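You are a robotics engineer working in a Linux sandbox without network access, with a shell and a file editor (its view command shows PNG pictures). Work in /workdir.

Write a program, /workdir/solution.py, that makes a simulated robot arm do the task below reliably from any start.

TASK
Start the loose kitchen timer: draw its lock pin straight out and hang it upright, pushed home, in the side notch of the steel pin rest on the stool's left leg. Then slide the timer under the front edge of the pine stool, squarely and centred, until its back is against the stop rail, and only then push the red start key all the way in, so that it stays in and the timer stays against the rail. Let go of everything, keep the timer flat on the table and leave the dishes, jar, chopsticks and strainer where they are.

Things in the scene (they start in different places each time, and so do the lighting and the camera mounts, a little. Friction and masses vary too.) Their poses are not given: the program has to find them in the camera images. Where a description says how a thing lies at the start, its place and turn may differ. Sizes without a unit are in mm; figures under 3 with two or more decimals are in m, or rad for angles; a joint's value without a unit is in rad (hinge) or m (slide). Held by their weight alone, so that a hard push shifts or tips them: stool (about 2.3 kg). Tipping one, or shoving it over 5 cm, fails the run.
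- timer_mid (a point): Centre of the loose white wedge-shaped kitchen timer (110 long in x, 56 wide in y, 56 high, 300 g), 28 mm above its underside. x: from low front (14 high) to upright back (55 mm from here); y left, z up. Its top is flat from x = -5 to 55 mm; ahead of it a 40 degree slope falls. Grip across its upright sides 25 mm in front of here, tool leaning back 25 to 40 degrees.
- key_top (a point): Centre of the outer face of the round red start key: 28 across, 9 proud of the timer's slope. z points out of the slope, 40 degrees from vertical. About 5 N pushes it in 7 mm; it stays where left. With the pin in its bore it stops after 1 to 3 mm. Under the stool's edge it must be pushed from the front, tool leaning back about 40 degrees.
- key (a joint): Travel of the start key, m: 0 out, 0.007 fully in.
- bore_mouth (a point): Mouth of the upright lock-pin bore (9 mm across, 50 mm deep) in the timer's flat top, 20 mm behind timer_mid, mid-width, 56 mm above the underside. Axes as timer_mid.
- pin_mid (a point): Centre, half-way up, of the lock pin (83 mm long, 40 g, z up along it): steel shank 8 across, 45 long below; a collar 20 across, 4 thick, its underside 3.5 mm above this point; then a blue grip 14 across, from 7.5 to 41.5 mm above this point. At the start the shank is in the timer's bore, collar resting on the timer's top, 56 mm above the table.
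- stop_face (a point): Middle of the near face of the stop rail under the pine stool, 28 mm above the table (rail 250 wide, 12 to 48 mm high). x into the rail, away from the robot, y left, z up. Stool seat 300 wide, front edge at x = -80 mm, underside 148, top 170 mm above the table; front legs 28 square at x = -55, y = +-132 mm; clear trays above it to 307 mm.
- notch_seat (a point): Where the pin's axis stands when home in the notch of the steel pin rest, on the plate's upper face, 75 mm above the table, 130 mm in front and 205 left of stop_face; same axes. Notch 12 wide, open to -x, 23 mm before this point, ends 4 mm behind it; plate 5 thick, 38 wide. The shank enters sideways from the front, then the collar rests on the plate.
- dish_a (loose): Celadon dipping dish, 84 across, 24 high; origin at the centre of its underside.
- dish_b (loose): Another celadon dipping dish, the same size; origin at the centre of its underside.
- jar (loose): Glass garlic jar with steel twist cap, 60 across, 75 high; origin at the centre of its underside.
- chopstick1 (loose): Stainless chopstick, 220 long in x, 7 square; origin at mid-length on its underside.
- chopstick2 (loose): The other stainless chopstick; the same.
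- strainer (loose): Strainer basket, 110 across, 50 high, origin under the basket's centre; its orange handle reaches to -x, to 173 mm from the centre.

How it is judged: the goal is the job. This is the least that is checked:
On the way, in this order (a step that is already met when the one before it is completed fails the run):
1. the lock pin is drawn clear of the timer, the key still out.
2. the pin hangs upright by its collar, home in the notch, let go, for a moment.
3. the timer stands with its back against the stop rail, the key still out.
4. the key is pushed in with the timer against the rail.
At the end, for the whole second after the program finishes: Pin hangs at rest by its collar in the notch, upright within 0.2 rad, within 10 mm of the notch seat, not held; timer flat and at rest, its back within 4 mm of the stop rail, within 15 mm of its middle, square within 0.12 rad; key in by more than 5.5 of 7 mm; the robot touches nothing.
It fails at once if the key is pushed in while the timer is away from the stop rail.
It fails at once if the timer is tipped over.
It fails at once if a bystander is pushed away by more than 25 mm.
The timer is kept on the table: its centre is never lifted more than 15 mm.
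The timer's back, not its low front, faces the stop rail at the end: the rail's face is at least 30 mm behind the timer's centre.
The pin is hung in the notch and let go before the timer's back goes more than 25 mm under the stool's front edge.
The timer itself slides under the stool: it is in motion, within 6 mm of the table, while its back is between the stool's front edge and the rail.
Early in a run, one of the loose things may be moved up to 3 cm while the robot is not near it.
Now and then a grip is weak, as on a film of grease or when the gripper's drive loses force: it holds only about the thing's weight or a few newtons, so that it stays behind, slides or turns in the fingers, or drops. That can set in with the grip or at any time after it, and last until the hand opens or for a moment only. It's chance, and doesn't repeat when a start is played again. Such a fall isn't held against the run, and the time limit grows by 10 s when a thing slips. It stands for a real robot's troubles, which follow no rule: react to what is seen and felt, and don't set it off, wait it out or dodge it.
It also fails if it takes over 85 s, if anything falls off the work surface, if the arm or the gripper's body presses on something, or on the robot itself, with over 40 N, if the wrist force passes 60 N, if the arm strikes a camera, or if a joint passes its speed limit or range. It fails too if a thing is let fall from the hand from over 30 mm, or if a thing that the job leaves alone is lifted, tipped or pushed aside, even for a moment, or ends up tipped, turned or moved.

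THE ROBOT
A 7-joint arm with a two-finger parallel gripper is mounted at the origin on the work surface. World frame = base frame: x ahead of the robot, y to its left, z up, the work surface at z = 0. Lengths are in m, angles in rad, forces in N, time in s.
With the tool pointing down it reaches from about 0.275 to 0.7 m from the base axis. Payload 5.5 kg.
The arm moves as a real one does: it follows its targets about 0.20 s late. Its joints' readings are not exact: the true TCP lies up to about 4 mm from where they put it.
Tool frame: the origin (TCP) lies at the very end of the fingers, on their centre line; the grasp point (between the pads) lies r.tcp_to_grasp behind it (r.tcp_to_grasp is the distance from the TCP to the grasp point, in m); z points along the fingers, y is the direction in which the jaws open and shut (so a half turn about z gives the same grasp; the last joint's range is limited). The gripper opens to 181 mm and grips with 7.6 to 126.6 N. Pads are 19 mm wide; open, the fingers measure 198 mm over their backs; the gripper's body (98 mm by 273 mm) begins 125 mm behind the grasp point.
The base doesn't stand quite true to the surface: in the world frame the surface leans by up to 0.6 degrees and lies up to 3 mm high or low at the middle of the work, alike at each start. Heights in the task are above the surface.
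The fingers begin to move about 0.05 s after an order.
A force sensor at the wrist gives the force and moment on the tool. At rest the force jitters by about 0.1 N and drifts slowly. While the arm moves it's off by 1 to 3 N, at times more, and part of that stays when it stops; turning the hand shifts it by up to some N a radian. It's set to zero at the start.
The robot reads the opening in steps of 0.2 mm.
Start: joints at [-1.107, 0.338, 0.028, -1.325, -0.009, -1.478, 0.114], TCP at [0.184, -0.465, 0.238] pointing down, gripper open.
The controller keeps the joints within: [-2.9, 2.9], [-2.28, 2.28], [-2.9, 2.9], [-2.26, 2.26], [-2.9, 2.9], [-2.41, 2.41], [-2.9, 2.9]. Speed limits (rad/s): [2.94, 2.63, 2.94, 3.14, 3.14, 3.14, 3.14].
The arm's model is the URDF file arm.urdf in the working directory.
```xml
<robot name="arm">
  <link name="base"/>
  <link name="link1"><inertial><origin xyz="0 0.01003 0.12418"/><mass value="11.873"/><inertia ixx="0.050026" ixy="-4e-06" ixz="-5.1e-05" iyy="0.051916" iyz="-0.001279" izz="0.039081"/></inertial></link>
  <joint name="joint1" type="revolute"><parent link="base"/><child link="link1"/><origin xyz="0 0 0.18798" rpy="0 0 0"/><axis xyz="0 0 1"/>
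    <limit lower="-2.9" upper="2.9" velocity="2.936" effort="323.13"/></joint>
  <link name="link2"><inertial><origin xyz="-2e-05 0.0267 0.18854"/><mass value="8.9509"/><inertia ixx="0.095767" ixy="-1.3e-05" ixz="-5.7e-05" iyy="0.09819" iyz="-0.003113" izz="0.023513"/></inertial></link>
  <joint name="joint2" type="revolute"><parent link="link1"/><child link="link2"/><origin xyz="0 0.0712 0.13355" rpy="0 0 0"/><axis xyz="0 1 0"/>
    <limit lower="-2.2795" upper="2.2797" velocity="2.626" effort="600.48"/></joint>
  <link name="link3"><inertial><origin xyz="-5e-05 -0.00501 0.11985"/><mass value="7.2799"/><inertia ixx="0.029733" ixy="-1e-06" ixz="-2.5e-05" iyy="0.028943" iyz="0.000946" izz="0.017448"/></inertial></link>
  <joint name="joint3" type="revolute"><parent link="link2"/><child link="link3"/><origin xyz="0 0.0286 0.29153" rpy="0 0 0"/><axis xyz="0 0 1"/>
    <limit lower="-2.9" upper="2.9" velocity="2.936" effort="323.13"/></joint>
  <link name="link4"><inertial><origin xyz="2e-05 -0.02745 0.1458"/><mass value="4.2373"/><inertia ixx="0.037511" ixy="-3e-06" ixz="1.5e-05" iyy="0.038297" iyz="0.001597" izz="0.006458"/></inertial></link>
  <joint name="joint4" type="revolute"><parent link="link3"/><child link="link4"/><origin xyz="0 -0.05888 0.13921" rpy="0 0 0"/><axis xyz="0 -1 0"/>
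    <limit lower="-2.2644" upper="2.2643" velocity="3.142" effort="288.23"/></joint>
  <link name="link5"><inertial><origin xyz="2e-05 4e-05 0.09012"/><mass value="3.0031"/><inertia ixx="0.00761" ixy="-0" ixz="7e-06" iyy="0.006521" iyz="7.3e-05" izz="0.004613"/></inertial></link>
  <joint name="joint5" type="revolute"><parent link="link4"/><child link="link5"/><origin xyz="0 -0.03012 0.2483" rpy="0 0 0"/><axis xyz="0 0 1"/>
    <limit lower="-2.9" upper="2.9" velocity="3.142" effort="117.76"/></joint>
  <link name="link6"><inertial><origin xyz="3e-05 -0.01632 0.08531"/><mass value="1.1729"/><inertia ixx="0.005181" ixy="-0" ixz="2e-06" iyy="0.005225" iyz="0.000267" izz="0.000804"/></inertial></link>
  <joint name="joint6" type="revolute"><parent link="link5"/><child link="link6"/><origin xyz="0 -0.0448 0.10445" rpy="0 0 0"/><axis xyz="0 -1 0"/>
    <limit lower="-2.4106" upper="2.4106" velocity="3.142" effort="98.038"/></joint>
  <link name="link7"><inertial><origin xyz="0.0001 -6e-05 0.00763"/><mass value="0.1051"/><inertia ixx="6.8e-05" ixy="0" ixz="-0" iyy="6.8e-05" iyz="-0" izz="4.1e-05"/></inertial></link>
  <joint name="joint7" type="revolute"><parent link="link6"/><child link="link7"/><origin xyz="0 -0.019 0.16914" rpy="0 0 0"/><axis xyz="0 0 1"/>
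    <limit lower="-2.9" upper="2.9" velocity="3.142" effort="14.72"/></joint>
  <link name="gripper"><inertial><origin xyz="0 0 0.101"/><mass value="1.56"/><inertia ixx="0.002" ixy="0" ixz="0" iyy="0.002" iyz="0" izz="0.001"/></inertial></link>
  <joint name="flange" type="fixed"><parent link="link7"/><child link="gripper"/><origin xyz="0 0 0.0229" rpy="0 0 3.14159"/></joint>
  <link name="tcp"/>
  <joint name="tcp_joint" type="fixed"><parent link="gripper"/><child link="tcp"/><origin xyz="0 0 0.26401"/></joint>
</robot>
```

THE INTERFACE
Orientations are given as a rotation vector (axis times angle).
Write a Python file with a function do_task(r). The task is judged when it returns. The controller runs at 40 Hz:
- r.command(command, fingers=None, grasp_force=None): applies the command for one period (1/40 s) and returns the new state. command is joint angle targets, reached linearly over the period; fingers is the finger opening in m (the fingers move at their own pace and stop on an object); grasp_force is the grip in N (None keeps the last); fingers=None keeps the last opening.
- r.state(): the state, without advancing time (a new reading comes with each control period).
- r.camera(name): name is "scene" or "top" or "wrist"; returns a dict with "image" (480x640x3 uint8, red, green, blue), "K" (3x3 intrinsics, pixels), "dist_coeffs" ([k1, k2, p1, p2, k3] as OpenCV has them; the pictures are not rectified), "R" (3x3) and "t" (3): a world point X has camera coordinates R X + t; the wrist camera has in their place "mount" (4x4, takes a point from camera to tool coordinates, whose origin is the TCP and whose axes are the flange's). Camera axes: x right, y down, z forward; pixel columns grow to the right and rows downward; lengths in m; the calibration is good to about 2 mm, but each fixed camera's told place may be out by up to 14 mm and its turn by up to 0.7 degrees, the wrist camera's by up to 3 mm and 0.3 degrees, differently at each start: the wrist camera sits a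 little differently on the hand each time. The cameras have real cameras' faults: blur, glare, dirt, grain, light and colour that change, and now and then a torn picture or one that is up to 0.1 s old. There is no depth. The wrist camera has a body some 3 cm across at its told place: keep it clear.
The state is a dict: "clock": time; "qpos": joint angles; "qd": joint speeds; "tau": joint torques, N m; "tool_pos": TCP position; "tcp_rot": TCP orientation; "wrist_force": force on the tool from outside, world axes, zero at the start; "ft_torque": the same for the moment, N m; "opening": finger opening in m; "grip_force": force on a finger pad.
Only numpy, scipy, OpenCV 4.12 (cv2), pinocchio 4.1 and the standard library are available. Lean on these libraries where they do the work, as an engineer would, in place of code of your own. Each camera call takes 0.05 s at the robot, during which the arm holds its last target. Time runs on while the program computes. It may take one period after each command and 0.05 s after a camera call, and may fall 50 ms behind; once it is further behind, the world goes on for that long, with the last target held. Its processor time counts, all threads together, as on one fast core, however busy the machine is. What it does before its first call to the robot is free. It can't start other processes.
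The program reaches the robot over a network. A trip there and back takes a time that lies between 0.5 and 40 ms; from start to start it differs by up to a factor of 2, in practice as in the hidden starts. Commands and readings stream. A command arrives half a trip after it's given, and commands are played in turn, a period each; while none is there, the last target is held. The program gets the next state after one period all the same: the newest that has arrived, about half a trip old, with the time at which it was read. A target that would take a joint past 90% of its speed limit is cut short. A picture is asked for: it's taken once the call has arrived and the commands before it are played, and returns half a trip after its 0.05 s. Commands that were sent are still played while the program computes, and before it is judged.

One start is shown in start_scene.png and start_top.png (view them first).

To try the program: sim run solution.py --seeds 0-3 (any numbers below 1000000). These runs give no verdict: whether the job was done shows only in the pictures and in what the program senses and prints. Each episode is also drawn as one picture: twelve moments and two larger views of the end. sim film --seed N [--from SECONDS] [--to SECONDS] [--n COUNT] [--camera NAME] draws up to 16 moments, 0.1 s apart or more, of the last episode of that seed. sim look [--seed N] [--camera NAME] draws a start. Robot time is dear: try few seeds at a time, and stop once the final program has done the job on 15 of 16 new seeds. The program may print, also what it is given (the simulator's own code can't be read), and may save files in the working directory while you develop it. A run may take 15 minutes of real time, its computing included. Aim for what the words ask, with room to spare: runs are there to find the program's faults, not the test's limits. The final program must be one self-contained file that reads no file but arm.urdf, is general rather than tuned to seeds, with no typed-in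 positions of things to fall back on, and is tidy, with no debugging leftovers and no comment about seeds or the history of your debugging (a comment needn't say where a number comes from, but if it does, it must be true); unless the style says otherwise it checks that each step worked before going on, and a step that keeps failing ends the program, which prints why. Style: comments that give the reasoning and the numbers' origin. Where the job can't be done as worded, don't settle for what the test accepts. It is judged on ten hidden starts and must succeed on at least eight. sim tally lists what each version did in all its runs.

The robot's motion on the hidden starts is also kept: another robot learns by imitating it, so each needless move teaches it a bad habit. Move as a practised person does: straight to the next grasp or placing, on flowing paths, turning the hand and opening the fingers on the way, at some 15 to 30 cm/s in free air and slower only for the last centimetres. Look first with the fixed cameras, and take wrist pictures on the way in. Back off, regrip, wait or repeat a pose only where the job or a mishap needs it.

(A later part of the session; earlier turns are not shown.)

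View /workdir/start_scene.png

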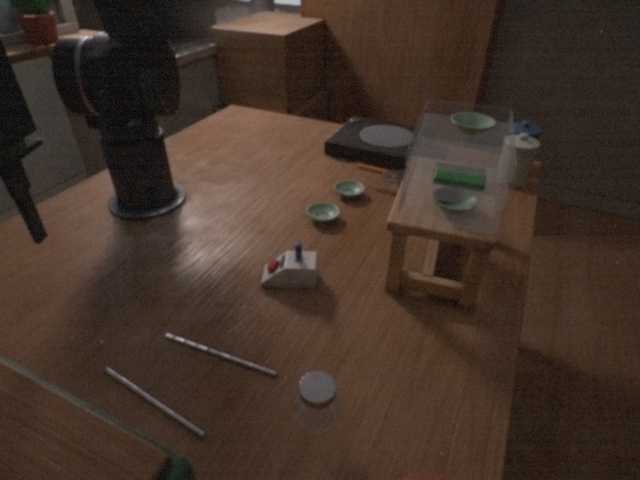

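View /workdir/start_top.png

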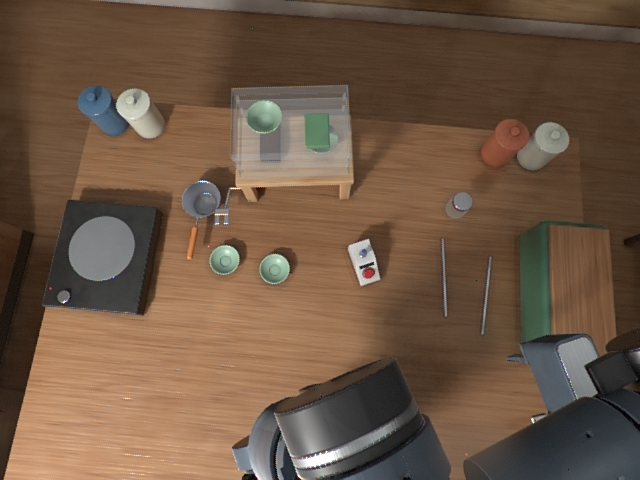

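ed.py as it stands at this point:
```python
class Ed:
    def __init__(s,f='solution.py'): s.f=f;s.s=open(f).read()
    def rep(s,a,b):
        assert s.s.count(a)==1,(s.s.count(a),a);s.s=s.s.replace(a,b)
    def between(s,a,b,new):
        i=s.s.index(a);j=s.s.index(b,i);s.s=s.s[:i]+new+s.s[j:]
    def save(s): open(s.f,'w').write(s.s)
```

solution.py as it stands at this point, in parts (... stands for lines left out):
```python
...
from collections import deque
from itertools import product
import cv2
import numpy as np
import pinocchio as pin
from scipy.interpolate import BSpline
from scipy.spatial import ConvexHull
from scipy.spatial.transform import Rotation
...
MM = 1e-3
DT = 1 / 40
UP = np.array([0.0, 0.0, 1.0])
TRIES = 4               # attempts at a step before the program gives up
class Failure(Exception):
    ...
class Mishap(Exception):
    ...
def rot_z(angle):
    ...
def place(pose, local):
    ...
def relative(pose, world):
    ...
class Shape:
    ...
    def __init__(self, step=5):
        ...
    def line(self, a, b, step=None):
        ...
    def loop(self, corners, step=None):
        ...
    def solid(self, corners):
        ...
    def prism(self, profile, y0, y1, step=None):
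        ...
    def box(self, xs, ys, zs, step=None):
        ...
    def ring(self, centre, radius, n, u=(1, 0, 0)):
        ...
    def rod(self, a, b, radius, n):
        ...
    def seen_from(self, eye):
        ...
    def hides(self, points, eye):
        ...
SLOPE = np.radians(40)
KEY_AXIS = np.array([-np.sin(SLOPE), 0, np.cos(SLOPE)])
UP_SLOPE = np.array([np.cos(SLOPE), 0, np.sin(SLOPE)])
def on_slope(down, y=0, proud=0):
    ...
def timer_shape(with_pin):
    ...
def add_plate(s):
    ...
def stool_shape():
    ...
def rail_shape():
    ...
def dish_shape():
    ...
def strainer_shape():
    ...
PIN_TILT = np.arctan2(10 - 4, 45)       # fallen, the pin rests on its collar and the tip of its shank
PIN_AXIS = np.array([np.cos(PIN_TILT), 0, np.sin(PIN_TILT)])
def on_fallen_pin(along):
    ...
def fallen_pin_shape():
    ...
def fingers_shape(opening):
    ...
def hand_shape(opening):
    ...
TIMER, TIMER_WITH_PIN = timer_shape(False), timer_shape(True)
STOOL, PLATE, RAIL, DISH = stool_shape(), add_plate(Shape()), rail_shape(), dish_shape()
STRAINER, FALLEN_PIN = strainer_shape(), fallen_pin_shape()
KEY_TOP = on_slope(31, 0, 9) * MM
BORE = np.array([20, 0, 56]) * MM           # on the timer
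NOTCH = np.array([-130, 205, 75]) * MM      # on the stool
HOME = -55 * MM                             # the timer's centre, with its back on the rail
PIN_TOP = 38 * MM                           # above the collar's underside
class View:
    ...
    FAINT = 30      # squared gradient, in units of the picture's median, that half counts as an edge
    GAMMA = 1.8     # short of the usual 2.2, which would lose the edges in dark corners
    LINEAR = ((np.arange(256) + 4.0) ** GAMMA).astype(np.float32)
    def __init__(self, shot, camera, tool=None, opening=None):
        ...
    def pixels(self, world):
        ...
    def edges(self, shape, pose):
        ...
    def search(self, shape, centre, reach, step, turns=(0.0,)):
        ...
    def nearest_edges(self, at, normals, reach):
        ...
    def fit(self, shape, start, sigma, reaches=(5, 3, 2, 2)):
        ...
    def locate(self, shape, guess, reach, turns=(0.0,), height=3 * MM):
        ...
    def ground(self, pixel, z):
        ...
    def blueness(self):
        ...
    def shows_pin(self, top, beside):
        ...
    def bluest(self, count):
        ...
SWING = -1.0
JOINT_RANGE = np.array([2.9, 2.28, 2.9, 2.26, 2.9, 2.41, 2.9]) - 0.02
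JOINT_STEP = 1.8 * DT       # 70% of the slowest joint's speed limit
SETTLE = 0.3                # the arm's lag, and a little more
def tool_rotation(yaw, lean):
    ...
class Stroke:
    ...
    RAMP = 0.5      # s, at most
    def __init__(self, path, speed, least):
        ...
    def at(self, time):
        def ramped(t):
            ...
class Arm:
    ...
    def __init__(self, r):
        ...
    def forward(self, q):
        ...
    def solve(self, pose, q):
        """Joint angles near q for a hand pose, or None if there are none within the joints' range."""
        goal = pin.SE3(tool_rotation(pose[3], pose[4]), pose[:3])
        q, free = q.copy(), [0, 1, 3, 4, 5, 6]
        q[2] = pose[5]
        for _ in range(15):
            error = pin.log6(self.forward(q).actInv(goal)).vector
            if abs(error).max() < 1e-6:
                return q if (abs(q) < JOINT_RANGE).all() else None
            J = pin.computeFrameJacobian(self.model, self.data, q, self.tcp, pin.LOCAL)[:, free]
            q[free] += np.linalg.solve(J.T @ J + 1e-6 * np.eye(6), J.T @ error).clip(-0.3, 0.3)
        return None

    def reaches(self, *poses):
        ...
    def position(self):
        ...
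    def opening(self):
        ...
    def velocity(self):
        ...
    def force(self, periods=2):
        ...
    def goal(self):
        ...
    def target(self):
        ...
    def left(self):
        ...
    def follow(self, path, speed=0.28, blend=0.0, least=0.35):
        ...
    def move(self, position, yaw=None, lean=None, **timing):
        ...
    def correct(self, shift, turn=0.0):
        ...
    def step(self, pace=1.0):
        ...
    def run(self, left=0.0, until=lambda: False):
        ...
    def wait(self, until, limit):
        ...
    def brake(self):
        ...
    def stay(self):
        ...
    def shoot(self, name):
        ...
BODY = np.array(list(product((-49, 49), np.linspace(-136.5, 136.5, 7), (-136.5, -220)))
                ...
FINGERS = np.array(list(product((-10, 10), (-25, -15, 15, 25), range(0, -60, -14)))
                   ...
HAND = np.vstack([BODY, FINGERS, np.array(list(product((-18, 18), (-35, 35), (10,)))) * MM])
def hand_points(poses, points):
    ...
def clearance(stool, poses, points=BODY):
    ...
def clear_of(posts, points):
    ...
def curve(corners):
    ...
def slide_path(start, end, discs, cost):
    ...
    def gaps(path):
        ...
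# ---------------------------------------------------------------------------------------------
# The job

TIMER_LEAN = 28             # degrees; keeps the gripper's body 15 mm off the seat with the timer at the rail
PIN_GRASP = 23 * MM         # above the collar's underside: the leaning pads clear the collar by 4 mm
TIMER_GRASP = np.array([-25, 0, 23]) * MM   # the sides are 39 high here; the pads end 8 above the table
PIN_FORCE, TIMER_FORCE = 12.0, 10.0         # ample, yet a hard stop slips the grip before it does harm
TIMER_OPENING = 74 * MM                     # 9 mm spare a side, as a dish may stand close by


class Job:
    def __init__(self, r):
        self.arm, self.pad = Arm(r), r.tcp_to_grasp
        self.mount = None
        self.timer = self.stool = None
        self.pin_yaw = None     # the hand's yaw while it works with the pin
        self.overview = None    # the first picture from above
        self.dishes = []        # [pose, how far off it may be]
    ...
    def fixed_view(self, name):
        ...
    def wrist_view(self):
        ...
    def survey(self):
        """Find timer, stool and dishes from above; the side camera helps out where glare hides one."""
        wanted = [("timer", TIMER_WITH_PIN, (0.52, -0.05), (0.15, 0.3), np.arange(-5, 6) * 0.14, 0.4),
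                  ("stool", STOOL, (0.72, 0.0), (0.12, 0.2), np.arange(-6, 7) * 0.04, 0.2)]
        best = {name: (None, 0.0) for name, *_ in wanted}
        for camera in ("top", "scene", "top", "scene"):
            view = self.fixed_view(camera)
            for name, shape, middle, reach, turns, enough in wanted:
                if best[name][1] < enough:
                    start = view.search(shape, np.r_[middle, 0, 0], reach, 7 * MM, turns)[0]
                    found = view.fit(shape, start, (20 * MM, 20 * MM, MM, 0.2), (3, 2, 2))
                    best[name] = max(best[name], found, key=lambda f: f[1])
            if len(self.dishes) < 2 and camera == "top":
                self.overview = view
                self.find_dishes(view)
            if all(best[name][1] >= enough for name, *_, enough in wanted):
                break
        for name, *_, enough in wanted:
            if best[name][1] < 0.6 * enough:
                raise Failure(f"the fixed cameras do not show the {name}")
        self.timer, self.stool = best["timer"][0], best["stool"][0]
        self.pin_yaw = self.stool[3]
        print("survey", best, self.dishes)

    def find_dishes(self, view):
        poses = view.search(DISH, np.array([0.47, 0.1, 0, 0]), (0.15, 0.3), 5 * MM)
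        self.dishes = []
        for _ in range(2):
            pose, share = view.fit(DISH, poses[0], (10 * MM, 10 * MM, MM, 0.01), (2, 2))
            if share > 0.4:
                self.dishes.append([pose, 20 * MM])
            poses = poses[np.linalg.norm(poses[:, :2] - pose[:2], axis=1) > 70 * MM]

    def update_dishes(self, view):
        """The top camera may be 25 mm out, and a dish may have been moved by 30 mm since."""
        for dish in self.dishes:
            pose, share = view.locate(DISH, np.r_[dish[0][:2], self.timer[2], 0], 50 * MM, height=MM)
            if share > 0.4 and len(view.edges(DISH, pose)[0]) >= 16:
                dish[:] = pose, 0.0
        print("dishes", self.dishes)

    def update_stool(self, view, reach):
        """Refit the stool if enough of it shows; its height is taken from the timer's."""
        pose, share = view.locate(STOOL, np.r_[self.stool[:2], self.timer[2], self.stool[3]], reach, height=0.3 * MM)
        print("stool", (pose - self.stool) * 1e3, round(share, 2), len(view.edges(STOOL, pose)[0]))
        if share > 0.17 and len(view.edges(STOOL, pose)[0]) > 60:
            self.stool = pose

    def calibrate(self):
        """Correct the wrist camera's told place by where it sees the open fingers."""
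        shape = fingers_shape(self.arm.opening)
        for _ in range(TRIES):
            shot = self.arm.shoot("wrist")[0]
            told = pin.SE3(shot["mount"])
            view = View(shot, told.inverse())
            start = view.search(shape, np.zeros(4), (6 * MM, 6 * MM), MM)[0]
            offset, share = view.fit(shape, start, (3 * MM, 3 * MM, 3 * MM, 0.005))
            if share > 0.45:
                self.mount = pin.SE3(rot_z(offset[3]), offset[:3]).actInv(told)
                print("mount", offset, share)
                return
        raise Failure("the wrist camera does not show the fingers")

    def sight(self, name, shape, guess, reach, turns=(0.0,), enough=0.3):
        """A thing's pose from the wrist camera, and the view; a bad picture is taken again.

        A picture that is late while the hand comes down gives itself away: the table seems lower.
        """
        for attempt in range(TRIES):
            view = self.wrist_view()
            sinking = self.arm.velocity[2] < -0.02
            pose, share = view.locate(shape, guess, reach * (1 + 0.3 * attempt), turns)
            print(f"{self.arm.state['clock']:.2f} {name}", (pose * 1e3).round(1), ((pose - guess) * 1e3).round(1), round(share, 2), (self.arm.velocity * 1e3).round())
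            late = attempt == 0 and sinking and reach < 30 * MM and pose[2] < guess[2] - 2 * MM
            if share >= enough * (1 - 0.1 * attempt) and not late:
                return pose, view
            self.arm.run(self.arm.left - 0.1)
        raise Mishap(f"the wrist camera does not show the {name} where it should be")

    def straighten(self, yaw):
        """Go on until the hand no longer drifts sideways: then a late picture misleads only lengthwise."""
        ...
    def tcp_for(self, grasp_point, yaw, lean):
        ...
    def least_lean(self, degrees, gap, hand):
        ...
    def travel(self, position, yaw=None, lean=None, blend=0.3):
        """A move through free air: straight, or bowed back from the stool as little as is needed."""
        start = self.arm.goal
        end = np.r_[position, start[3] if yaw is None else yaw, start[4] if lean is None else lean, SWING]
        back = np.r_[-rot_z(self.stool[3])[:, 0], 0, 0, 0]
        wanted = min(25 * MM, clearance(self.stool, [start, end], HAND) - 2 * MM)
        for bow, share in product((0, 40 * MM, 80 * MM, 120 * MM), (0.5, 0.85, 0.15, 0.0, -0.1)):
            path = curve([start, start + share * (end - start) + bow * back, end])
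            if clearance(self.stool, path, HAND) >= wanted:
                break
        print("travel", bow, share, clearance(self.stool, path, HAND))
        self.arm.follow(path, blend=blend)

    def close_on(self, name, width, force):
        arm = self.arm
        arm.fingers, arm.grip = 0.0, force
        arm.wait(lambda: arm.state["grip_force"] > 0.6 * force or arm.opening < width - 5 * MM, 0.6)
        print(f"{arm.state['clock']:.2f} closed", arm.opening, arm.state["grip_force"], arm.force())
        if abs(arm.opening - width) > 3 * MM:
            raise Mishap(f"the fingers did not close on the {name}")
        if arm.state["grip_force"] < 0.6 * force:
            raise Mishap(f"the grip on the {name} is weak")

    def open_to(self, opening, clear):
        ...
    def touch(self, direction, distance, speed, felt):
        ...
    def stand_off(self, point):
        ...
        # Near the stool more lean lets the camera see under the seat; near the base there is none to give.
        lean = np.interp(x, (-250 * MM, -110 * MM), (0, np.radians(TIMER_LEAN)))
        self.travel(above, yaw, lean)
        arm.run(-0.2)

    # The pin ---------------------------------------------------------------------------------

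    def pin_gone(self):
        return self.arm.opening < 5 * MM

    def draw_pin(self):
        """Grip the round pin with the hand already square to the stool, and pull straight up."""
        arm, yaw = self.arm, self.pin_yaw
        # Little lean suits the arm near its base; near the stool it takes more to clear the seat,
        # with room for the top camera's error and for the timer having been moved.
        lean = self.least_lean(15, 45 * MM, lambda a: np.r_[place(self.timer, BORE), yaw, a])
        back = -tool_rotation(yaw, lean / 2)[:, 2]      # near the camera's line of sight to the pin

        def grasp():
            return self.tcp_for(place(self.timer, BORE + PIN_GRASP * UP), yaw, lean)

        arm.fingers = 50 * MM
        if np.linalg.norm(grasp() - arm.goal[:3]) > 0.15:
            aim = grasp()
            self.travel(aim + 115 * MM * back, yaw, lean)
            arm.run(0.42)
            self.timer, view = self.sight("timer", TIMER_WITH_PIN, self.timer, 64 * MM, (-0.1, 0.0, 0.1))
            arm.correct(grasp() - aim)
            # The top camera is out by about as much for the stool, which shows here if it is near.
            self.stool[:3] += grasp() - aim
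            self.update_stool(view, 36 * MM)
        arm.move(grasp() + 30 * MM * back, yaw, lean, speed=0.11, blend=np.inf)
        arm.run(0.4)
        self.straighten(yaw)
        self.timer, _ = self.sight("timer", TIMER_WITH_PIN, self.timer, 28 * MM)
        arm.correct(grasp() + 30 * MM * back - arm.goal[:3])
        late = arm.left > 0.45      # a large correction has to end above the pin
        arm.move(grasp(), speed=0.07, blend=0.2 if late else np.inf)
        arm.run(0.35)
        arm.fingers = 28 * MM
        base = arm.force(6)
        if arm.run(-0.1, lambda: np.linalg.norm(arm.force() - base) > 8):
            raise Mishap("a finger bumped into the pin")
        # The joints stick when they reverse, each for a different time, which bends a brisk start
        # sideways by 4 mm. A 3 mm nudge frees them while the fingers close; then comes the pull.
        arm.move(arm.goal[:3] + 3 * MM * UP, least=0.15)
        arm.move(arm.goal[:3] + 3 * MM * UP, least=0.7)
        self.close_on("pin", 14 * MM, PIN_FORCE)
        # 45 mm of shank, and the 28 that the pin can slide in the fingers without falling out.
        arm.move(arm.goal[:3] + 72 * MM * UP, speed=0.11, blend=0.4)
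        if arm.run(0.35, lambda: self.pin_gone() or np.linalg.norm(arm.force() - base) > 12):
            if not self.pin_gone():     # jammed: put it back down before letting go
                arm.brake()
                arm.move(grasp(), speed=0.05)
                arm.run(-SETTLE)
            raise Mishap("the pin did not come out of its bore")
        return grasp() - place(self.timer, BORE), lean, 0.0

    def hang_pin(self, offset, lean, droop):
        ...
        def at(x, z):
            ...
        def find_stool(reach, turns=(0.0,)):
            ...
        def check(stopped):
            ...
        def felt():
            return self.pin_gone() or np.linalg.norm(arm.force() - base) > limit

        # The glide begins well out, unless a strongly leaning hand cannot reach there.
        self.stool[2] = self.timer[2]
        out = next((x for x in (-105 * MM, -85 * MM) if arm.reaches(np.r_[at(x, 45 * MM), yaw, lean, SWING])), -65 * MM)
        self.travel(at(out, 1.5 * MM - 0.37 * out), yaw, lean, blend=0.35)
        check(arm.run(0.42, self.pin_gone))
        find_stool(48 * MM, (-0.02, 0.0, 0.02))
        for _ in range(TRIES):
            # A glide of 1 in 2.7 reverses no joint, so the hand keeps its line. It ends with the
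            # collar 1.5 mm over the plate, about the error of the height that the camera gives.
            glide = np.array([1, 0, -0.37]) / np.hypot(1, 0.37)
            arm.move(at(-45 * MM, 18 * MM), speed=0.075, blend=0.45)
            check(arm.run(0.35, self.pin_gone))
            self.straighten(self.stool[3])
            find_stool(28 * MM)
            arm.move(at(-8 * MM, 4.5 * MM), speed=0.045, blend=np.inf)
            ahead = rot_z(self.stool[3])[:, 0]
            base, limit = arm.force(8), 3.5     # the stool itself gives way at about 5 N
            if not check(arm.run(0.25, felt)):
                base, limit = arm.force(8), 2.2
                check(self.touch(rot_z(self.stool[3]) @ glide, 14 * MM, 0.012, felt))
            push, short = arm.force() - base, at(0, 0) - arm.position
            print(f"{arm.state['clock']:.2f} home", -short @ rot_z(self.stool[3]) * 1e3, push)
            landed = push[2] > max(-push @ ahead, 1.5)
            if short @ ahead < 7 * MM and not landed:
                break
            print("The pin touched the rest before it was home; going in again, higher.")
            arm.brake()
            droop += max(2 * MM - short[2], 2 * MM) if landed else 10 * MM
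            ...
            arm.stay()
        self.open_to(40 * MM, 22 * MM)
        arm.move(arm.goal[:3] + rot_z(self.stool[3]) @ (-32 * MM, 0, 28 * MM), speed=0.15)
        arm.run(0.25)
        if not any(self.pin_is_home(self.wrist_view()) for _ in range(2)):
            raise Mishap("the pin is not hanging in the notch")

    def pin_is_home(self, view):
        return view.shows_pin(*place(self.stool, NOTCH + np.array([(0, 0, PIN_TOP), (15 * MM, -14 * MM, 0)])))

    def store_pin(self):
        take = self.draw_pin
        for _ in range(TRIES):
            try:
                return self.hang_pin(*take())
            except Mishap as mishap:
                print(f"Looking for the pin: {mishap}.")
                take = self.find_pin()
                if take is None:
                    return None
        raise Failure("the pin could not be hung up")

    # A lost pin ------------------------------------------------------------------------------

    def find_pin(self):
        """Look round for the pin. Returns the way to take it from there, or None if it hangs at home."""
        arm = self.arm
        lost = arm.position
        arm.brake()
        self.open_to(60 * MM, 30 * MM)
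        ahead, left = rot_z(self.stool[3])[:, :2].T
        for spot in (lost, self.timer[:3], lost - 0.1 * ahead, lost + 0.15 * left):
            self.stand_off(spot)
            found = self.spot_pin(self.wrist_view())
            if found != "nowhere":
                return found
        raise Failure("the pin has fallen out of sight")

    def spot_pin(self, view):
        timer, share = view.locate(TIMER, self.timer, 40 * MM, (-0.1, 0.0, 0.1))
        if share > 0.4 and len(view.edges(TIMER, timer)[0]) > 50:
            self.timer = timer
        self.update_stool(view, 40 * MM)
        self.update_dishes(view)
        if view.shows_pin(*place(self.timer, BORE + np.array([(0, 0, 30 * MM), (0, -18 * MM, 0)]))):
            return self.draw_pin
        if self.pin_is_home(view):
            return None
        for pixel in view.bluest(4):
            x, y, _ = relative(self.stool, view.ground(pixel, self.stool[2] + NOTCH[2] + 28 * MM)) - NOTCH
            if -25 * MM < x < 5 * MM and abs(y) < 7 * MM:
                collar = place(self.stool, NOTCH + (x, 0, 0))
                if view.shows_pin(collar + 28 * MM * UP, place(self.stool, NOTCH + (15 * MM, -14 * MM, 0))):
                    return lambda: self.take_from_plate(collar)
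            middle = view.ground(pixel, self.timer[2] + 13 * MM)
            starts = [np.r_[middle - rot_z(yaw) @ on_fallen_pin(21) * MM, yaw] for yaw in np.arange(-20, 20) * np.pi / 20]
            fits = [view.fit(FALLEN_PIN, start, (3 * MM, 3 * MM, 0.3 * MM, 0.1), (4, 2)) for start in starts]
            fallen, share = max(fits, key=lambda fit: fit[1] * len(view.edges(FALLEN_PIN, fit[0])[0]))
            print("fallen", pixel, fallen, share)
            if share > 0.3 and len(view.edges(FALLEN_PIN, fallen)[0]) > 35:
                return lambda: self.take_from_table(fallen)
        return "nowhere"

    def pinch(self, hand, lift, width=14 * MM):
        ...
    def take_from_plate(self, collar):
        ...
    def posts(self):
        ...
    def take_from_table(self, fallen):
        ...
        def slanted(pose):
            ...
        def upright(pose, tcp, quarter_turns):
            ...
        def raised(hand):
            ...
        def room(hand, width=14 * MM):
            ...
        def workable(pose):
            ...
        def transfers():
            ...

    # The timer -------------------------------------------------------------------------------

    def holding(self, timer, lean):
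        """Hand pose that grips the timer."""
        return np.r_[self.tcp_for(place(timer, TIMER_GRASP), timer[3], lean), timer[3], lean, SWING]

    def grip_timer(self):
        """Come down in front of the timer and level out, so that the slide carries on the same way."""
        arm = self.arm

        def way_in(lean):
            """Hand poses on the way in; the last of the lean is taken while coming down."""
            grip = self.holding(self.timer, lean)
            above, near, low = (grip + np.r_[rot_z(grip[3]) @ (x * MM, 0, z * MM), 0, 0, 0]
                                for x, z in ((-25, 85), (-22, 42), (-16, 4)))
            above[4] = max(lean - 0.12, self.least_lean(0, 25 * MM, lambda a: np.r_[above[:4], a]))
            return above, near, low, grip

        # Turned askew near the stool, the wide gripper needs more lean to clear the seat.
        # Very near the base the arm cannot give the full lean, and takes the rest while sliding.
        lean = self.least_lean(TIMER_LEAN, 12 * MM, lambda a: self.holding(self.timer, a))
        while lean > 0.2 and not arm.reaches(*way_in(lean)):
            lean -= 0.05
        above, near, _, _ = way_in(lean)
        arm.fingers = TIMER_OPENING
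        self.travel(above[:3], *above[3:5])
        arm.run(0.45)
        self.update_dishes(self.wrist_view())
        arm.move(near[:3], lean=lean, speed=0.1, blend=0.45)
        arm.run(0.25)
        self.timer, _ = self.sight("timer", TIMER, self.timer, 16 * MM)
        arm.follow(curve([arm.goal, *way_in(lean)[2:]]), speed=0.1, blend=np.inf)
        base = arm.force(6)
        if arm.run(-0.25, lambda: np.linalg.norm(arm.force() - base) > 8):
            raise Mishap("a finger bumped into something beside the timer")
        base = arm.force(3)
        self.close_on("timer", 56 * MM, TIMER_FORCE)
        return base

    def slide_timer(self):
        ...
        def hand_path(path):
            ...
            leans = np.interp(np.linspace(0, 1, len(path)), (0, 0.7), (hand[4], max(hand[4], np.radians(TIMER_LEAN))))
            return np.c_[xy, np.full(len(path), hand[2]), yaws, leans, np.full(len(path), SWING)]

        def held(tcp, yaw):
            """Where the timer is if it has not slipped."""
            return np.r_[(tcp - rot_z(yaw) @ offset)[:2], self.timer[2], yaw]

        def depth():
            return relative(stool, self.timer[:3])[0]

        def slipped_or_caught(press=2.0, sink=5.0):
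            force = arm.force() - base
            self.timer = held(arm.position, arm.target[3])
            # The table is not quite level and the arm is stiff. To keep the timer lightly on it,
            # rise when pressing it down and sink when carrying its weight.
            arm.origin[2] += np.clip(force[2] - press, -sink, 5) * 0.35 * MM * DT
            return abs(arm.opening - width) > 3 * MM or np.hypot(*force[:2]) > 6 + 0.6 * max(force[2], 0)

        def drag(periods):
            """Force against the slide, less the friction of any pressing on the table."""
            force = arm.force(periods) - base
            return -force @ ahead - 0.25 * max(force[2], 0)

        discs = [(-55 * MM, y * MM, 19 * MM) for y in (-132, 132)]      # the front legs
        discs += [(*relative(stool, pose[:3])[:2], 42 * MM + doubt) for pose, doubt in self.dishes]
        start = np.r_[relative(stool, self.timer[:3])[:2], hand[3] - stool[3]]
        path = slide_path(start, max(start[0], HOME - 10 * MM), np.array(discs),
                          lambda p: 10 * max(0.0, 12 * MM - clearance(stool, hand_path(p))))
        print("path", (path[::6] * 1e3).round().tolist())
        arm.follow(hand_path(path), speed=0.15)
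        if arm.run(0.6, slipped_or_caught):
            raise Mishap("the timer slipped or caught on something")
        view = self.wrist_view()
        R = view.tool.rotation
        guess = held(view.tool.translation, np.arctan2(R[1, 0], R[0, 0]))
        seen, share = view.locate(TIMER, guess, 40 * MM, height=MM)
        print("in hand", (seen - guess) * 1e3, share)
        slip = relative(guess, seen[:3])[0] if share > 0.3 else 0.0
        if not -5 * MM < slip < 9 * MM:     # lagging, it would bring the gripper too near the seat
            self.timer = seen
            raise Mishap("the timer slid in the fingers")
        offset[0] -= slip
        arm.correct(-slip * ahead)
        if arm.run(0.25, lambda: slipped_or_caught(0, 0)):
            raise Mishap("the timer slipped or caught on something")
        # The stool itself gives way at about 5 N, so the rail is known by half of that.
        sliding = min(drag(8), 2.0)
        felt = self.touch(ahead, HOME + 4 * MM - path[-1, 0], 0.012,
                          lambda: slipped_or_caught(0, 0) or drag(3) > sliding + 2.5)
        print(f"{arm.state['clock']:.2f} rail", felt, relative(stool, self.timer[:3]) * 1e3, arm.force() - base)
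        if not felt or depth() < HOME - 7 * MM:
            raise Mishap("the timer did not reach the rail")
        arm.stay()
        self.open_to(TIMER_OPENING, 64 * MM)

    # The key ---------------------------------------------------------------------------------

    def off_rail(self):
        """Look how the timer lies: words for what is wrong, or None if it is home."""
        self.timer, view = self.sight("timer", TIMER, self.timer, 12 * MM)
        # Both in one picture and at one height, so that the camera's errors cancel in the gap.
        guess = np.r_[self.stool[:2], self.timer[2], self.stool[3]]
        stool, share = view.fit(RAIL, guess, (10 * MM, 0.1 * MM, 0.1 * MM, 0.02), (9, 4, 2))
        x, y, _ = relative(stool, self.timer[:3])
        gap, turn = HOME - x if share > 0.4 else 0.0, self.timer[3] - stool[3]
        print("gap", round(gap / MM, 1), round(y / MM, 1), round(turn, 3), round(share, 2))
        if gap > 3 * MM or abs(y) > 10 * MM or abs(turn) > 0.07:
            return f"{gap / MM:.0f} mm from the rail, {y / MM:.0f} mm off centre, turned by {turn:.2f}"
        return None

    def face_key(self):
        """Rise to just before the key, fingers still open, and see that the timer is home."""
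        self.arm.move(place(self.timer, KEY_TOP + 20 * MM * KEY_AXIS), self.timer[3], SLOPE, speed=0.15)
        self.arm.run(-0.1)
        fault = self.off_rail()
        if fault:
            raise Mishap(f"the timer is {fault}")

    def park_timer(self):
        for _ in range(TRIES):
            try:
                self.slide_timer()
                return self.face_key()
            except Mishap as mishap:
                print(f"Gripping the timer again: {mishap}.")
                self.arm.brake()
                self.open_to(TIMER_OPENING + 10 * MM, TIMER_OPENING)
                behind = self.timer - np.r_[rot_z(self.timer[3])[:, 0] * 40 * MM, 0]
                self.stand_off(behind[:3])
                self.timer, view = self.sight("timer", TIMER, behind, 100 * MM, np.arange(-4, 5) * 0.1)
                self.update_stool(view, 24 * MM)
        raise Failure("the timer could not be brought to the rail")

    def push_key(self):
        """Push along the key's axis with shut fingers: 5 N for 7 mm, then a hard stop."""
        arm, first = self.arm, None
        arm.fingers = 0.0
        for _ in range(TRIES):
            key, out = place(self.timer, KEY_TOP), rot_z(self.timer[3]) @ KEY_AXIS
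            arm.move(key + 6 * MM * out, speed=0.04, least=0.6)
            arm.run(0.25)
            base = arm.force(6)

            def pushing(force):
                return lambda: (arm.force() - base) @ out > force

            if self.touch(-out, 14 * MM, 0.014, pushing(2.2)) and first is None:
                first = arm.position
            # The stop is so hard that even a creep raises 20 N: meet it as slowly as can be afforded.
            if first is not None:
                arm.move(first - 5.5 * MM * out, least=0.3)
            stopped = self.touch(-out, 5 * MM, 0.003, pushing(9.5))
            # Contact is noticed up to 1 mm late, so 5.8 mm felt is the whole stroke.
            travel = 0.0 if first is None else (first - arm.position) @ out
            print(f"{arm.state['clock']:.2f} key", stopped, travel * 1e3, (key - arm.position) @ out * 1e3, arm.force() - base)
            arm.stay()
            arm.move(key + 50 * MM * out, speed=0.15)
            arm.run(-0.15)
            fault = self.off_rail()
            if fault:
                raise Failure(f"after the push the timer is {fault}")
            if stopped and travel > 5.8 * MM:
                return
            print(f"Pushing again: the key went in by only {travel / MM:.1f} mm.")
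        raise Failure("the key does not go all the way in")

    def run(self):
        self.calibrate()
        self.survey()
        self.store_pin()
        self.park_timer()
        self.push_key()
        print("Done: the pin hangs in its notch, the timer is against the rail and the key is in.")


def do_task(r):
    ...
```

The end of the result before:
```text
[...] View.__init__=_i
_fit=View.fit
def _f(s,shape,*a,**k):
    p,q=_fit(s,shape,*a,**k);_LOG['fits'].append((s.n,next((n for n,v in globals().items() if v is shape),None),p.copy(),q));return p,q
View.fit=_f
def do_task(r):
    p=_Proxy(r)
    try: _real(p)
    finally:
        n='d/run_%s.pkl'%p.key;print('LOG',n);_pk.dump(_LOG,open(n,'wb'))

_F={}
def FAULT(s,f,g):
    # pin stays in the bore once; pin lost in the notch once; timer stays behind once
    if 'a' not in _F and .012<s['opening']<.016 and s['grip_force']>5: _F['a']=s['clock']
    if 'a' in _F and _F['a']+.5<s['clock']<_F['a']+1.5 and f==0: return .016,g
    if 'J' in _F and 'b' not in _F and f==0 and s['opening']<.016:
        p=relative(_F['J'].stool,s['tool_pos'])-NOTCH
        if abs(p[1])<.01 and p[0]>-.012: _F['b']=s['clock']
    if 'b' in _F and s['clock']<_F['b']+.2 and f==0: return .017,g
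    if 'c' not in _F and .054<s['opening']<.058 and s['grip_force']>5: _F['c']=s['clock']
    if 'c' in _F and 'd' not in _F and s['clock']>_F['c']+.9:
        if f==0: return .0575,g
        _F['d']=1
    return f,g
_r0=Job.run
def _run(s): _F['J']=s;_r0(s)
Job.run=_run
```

```bash
cd /workdir && sed -n '1000,1060p' solution.py; cat b3.py; sim tally | tail -8
```

View /workdir/start_top.png

```text
        arm.run(0.5)
        base = arm.force(6)
        if arm.run(-SETTLE, lambda: np.linalg.norm(arm.force() - base) > 5):
            if arm.position[2] > hand[2] + 5 * MM:
                raise Mishap("a finger bumped into something by the pin")
            arm.stay()
            arm.move(arm.position + 2 * MM * UP)
            arm.run(-0.5)
        self.close_on("pin", width, 2 * PIN_FORCE)    # only a corner of the pads may hold it
        arm.move(arm.goal[:3] + lift * UP, speed=0.12)
        if arm.run(0.25, self.pin_gone):
            raise Mishap("the pin slipped out of the fingers")

    def take_from_plate(self, collar):
        """It hangs short of home: take it out of the notch to glide in afresh."""
        lean = np.radians(15)
        tcp = self.tcp_for(collar + PIN_GRASP * UP, self.pin_yaw, lean)
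        self.pinch(np.r_[tcp, self.pin_yaw, lean, SWING], 10 * MM)
        self.arm.move(self.arm.goal[:3] - 40 * MM * rot_z(self.stool[3])[:, 0], speed=0.06, blend=0.2)
        return tcp - collar, lean, 0.0

    def posts(self):
        """Cylinders (x, y, top, radius) that cover what stands near the pin's way."""
        strainer = self.overview.search(STRAINER, np.r_[place(self.stool, NOTCH * (1, 1.5, 0)), 0],
                                        (0.12, 0.12), 6 * MM, np.arange(-8, 9) * 0.1)[0]
        parts = [(strainer, (0, 0, 50), 70)] + [(strainer, (x, 0, 58), 22) for x in range(-75, -176, -20)]
        parts += [(self.timer, (x, 0, 56), 36) for x in (-35, 0, 35)]
        parts += [(self.stool, (x, 200, 78), 28) for x in (-135, -95, -60)]
        parts += [(pose, (0, 0, 24), 42 + doubt / MM) for pose, doubt in self.dishes]
        return np.array([np.r_[place(pose, np.array(top) * MM), radius * MM] for pose, top, radius in parts])

    def take_from_table(self, fallen):
        """Grip the fallen pin with the hand tipped 45 degrees over its blue end.

        Turning the hand to lean back then stands the pin upright. If there is no room or reach
        for that, first take it from straight above and lay it down where there is.
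        """
        arm, posts = self.arm, self.posts()
        tipped, lean = -np.pi / 4, np.pi / 4 - PIN_TILT
        ready = np.r_[place(self.stool, NOTCH + (-65 * MM, 0, 50 * MM)), self.pin_yaw, lean, SWING]

        def slanted(pose):
            return np.r_[place(pose, on_fallen_pin(20) * MM - 1 * MM * UP), pose[3], tipped, SWING]

        def upright(pose, tcp, quarter_turns):
            """From above, with just enough lean to keep the wrist camera off the trays."""
            return np.r_[place(pose, np.array(tcp) * MM), pose[3] + quarter_turns * np.pi / 2, 0.2, SWING]

        def raised(hand):
            return hand + (0, 0, 90 * MM, 0, 0, 0)

        def room(hand, width=14 * MM):
            poses = np.linspace(hand, raised(hand), 4)
            points = np.vstack([BODY, FINGERS + np.sign(FINGERS) * (0, width / 2 - 7 * MM, 0)])
            return clearance(self.stool, poses, points) > 8 * MM and clear_of(posts, hand_points(poses, points))

        def workable(pose):
            hand = slanted(pose)
            return room(hand) and arm.reaches(raised(hand), hand, raised(hand), ready)

        def transfers():
import show,numpy as np,cv2,sys
seeds=sys.argv[1:];im=np.full((len(seeds)*220,1900,3),255,np.uint8)
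for k,sd in enumerate(seeds):
    St=show.load(sd)['steps'];C=np.array([s['clock'] for s,q,f in St]);P=np.array([s['tool_pos'] for s,q,f in St]);F=np.array([s['wrist_force'] for s,q,f in St]);G=np.array([s['grip_force'] for s,q,f in St]);O=np.array([s['opening'] for s,q,f in St])
    i=np.argmax(G>5);j=i+np.argmax(P[i:,2]>P[i,2]+.045);held=(G>5)&(O>.05)
    print(sd,'pull dev %.1f'%(1e3*np.linalg.norm(P[i:j,:2]-P[i,:2],axis=1).max()),'F %.1f'%np.linalg.norm(F[i:j]-F[i],axis=1).max(),'slide fz',np.percentile(F[held,2],[5,50,95]).round(1),'z range %.1f'%(1e3*np.ptp(P[held,2])))
    V=np.linalg.norm(np.gradient(P,C,axis=0),axis=1);y0=k*220+180;cv2.line(im,(0,y0),(1900,y0),(200,200,200))
    for val,col in((V*500,(0,0,0)),(F[:,2]*5,(255,0,0)),(O*500,(0,160,0))): cv2.polylines(im,[np.c_[C*80,y0-val].astype(np.int32)],False,col,1,cv2.LINE_AA)
cv2.imwrite('d/m.png',im[:1320])
version 8, t.py: 12 runs, on seeds 100-111; peak wrist force 26 N, highest fall 1 mm, largest shift of a thing to be left alone 0 mm
version 9, t.py: 2 runs, on seeds 100-101; peak wrist force 3 N, highest fall 63 mm, largest shift of a thing to be left alone 0 mm
version 10, t.py: 4 runs, on seeds 100-101,105,107; peak wrist force 27 N, highest fall 63 mm, largest shift of a thing to be left alone 0 mm
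version 11, t.py: 3 runs, on seeds 105,107,111; peak wrist force 21 N, highest fall 57 mm, largest shift of a thing to be left alone 0 mm
version 12, t.py: 2 runs, on seeds 104,110; peak wrist force 23 N, highest fall 2 mm, largest shift of a thing to be left alone 0 mm
version 13, t.py: 1 runs, on seeds 111; peak wrist force 20 N, highest fall 54 mm, largest shift of a thing to be left alone 0 mm
version 14, t.py: 1 runs, on seeds 102; peak wrist force 19 N, highest fall 1 mm, largest shift of a thing to be left alone 0 mm
The program as it stands hasn't run.
```

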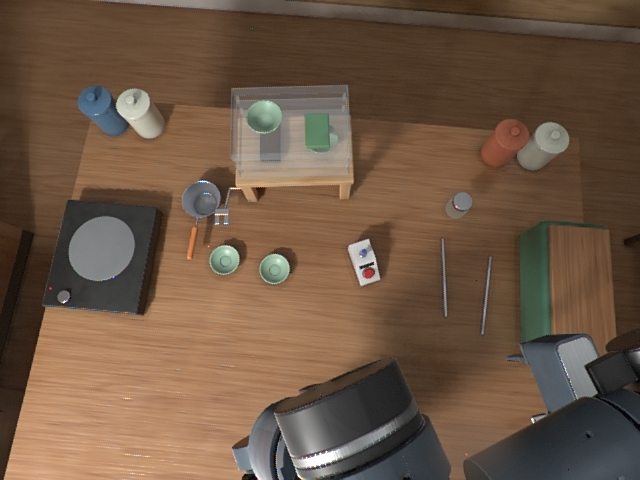

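```bash
cd /workdir && cp solution.py d/solution_before_cleanup.py && cat > e1.py <<'E'
from ed import Ed
e=Ed()
e.rep('''TIMER_OPENING = 74 * MM                     # 9 mm spare a side, as a dish may stand close by


class Job:
''','''TIMER_OPENING = 74 * MM                     # only 9 mm spare a side, as a dish may stand close by


class Job:
    """The steps of the task, and what is known so far of where things are."""

''')
e.between('''        wanted = [("timer", TIMER_WITH_PIN''','''        best = {''','''        # Name, model, middle and half-size of the region searched, yaws tried, share of edges that will do.
        wanted = [("timer", TIMER_WITH_PIN, (0.52, -0.05), (0.15, 0.3), np.arange(-5, 6) * 0.14, 0.4),
                  ("stool", STOOL, (0.72, 0.0), (0.12, 0.2), np.arange(-6, 7) * 0.04, 0.2)]
''')
e.rep('''        for name, *_, enough in wanted:
            if best[name][1] < 0.6 * enough:''','''        for name, *_, enough in wanted:     # a poorer fit will serve, as the wrist camera checks it
            if best[name][1] < 0.5 * enough:''')
e.rep('''        print("survey", best, self.dishes)
''','')
e.rep('''    def find_dishes(self, view):
''','''    def find_dishes(self, view):
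        """The two best rims in the region before the stool, the only place where a dish is in the way."""
''')
e.rep('''        print("dishes", self.dishes)
''','')
e.rep('''        print("stool", (pose - self.stool) * 1e3, round(share, 2), len(view.edges(STOOL, pose)[0]))
''','')
e.rep('''                print("mount", offset, share)
''','')
e.between('''        A picture that is late while the hand comes down''','''            if share >= enough''','''        A picture that is late while the hand comes down gives itself away: the table seems lower.
        That can be told only from a close guess, whose height the wrist camera has already given.
        """
        for attempt in range(TRIES):
            view = self.wrist_view()
            sinking = self.arm.velocity[2] < -0.02
            wider = np.multiply(turns, 1 + 0.5 * attempt)
            pose, share = view.locate(shape, guess, reach * (1 + 0.3 * attempt), wider)
            late = attempt == 0 and sinking and reach < 40 * MM and pose[2] < guess[2] - 2 * MM
''')
e.rep('''        print("travel", bow, share, clearance(self.stool, path, HAND))
''','')
e.rep('''    def close_on(self, name, width, force):
''','''    def close_on(self, name, width, force):
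        """Close, and check by the opening and the pads' force that the thing is held."""
''')
e.rep('''        print(f"{arm.state['clock']:.2f} closed", arm.opening, arm.state["grip_force"], arm.force())
''','')
e.rep('''    def pin_gone(self):
''','''    def pin_gone(self):
        """The fingers have shut further than even the 8 mm shank allows."""
''')
e.rep('''        """Grip the round pin with the hand already square to the stool, and pull straight up."""
''','''        """Grip the round pin with the hand already square to the stool, and pull straight up.

        Like the other ways to take the pin, it returns how the pin is held, as hang_pin wants it.
        """
''')
e.rep('''        # 45 mm of shank, and the 28 that the pin can slide in the fingers without falling out.
''','''        # With the nudge, 78 mm: 45 of shank, some 25 that the pin can slide in the pads, and a margin.
''')
e.rep('''            print(f"{arm.state['clock']:.2f} home", -short @ rot_z(self.stool[3]) * 1e3, push)
''','')
e.rep('''            droop += max(''','''            # Either the collar came down on the plate, or it hangs so low that it met the plate's edge.
            droop += max(''')
e.rep('''    def pin_is_home(self, view):
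''','''    def pin_is_home(self, view):
        """The grip's blue end shows just where it stands only if the pin hangs upright at the seat."""
''')
e.between('''    def store_pin(self):''','''        for pixel in view.bluest(4):''','''    def store_pin(self):
        """Take the pin from the timer, or from wherever it has slipped to, until it hangs in the notch."""
        take = self.draw_pin
        for _ in range(TRIES):
            try:
                return self.hang_pin(*take())
            except Mishap as mishap:
                print(f"Looking for the pin: {mishap}.")
            take = self.find_pin()
            if take is None:
                return None
        raise Failure("the pin could not be hung up")

    # A lost pin ------------------------------------------------------------------------------

    def find_pin(self):
        """Look round for the pin. Returns the way to take it from there, or None if it hangs at home."""
        arm = self.arm
        lost = arm.position
        arm.brake()
        self.open_to(60 * MM, 30 * MM)
        ahead, left = rot_z(self.stool[3])[:, :2].T
        for spot in (lost, self.timer[:3], lost - 0.1 * ahead, lost + 0.15 * left):
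            self.stand_off(spot)
            view = self.wrist_view()
            timer, share = view.locate(TIMER, self.timer, 40 * MM, (-0.1, 0.0, 0.1))
            if share > 0.4 and len(view.edges(TIMER, timer)[0]) > 50:
                self.timer = timer
            self.update_stool(view, 40 * MM)
            self.update_dishes(view)
            if view.shows_pin(*place(self.timer, BORE + np.array([(0, 0, 30 * MM), (0, -18 * MM, 0)]))):
                return self.draw_pin
            if self.pin_is_home(view):
                return None
            take = self.spot_stray_pin(view)
            if take is not None:
                return take
        raise Failure("the pin has fallen out of sight")

    def spot_stray_pin(self, view):
        """The way to take the pin, if a blue patch fits it hanging short of home or lying on the table."""
''')
e.rep('''            print("fallen", pixel, fallen, share)
''','')
e.rep('''        return "nowhere"
''','''        return None
''')
e.rep('''            arm.stay()
            arm.move(arm.position + 2 * MM * UP)''','''            arm.stay()      # that was the table: ease off it
            arm.move(arm.position + 2 * MM * UP)''')
e.rep('''    def grip_timer(self):
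        """Come down in front of the timer and level out, so that the slide carries on the same way."""
''','''    def timer_opening(self):
        """The usual opening, or up to 10 mm less where a finger, 8 thick, would come near a dish."""
        backs = place(self.timer, np.array(list(product((-45, -25), (-45, 45), (0,)))) * MM)
        room = min((np.linalg.norm(backs - pose[:3], axis=1).min() - 42 * MM for pose, _ in self.dishes), default=1)
        return TIMER_OPENING - 2 * np.clip(4 * MM - room, 0, 5 * MM)

    def grip_timer(self):
        """Come down in front of the timer and level out, so that the slide carries on the same way.

        Returns the wrist's force reading with nothing touched.
        """
''')
e.rep('((-25, 85), (-22, 42), (-16, 4))','((-25, 85), (-22, 46), (-16, 4))')
e.rep('''        self.timer, _ = self.sight("timer", TIMER, self.timer, 16 * MM)
''','''        self.timer, _ = self.sight("timer", TIMER, self.timer, 36 * MM, (-0.1, 0.0, 0.1))
        anew = way_in(lean)[1]
        if abs(relative(self.timer, near[:3] - anew[:3] + self.timer[:3])[:2] / (2, 1)).max() > 10 * MM:
            # It has been moved since the pin was drawn: line up again before going any lower.
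            arm.move(anew[:3] + 10 * MM * UP, anew[3], speed=0.1, blend=np.inf)
            arm.run(-0.1)
            self.timer, _ = self.sight("timer", TIMER, self.timer, 16 * MM)
        arm.fingers = self.timer_opening()
''')
e.rep('''        if abs(relative(self.timer, near[:3] - anew[:3] + self.timer[:3])[:2] / (2, 1)).max() > 10 * MM:
''','''        along, across, _ = (anew - near)[:3] @ rot_z(anew[3])
        if abs(along) > 15 * MM or abs(across) > 10 * MM:
''')
e.rep('''        def depth():
            return relative(stool, self.timer[:3])[0]

        def slipped_or_caught(press=2.0, sink=5.0):
''','''        def slipped_or_caught(press=2.0, sink=5.0):
            """Called each period: track the timer, trim the hand's height, and tell of trouble."""
''')
e.rep('''        print("path", (path[::6] * 1e3).round().tolist())
''','')
e.rep('''        view = self.wrist_view()
        R = view.tool.rotation
''','''        # Sliding along the timer's sides changes neither opening nor force by much, so look.
        view = self.wrist_view()
        R = view.tool.rotation
''')
e.rep('''        print("in hand", (seen - guess) * 1e3, share)
''','')
e.rep('''        print(f"{arm.state['clock']:.2f} rail", felt, relative(stool, self.timer[:3]) * 1e3, arm.force() - base)
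        if not felt or depth() < HOME - 7 * MM:''','''        if not felt or relative(stool, self.timer[:3])[0] < HOME - 7 * MM:''')
e.rep('''        arm.stay()
        self.open_to(TIMER_OPENING, 64 * MM)''','''        arm.stay()
        self.open_to(TIMER_OPENING, 64 * MM)''')
e.between('''    def off_rail(self):''','''    def park_timer''','''    def inspect_timer(self):
        """Look how the timer lies: whether it is home, well within the task's bounds, and in words."""
        self.timer, view = self.sight("timer", TIMER, self.timer, 12 * MM)
        # Timer and rail in one picture and at one height, so that the camera's errors cancel in the gap.
        guess = np.r_[self.stool[:2], self.timer[2], self.stool[3]]
        stool, share = view.fit(RAIL, guess, (10 * MM, 0.1 * MM, 0.1 * MM, 0.02), (9, 4, 2))
        x, y, _ = relative(stool, self.timer[:3])
        turn = self.timer[3] - stool[3]
        if share > 0.4:
            touching, words = HOME - x < 3 * MM, f"{(HOME - x) / MM:.1f} mm from the rail"
        else:       # without a clear edge, the touch felt at the end of the slide has to do
            touching, words = True, "at the rail by feel"
        home = touching and abs(y) < 10 * MM and abs(turn) < 0.07
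        return home, f"the timer is {words}, {y / MM:.1f} mm off centre and turned by {turn:.3f} rad"

    def face_key(self):
        """Rise to just before the key, fingers still open, and see that the timer is home."""
        self.arm.move(place(self.timer, KEY_TOP + 20 * MM * KEY_AXIS), self.timer[3], SLOPE, speed=0.15)
        self.arm.run(-0.1)
        home, words = self.inspect_timer()
        if not home:
            raise Mishap(words)

''')
e.rep('''    def park_timer(self):
''','''    def park_timer(self):
        """Bring the timer to the rail; if it slips, let go, find it where it lagged and go on from there."""
''')
e.between('''        """Push along the key's axis with shut fingers''','''        arm, first''','''        """Push along the key's axis with shut fingers: 5 N for 7 mm, then a hard stop. Returns a report."""
''')
e.between('''            print(f"{arm.state['clock']:.2f} key"''','''            print(f"Pushing again''','''            arm.stay()
            arm.move(key + 50 * MM * out, speed=0.15)
            arm.run(-0.15)
            home, words = self.inspect_timer()
            if not home:
                raise Failure(f"after the push {words}")
            if stopped and travel > 5.8 * MM:
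                return f"the key was felt to go in by {travel / MM:.1f} mm to its stop; {words}"
''')
e.rep('''        self.push_key()
        print("Done: the pin hangs in its notch, the timer is against the rail and the key is in.")''','''        print(f"Done: the pin hangs in its notch; {self.push_key()}.")''')
e.save()
E
python e1.py && grep -n "print" solution.py; python -m pyflakes solution.py 2>&1 | head; awk 'length>120' solution.py | wc -l; awk 'length>120' solution.py
```

```text
923:            print("The pin touched the rest before it was home; going in again, higher.")
952:                print(f"Looking for the pin: {mishap}.")
1254:                print(f"Gripping the timer again: {mishap}.")
1292:            print(f"Pushing again: the key went in by only {travel / MM:.1f} mm.")
1300:        print(f"Done: the pin hangs in its notch; {self.push_key()}.")
1307:        print("Stopped:", failure)
2
            starts = [np.r_[middle - rot_z(yaw) @ on_fallen_pin(21) * MM, yaw] for yaw in np.arange(-20, 20) * np.pi / 20]
                     for x, y, side, yaw in product(range(-160, -321, -40), range(-240, 161, 40), (1, -1), (1.57, 2.0, 2.4))]
```

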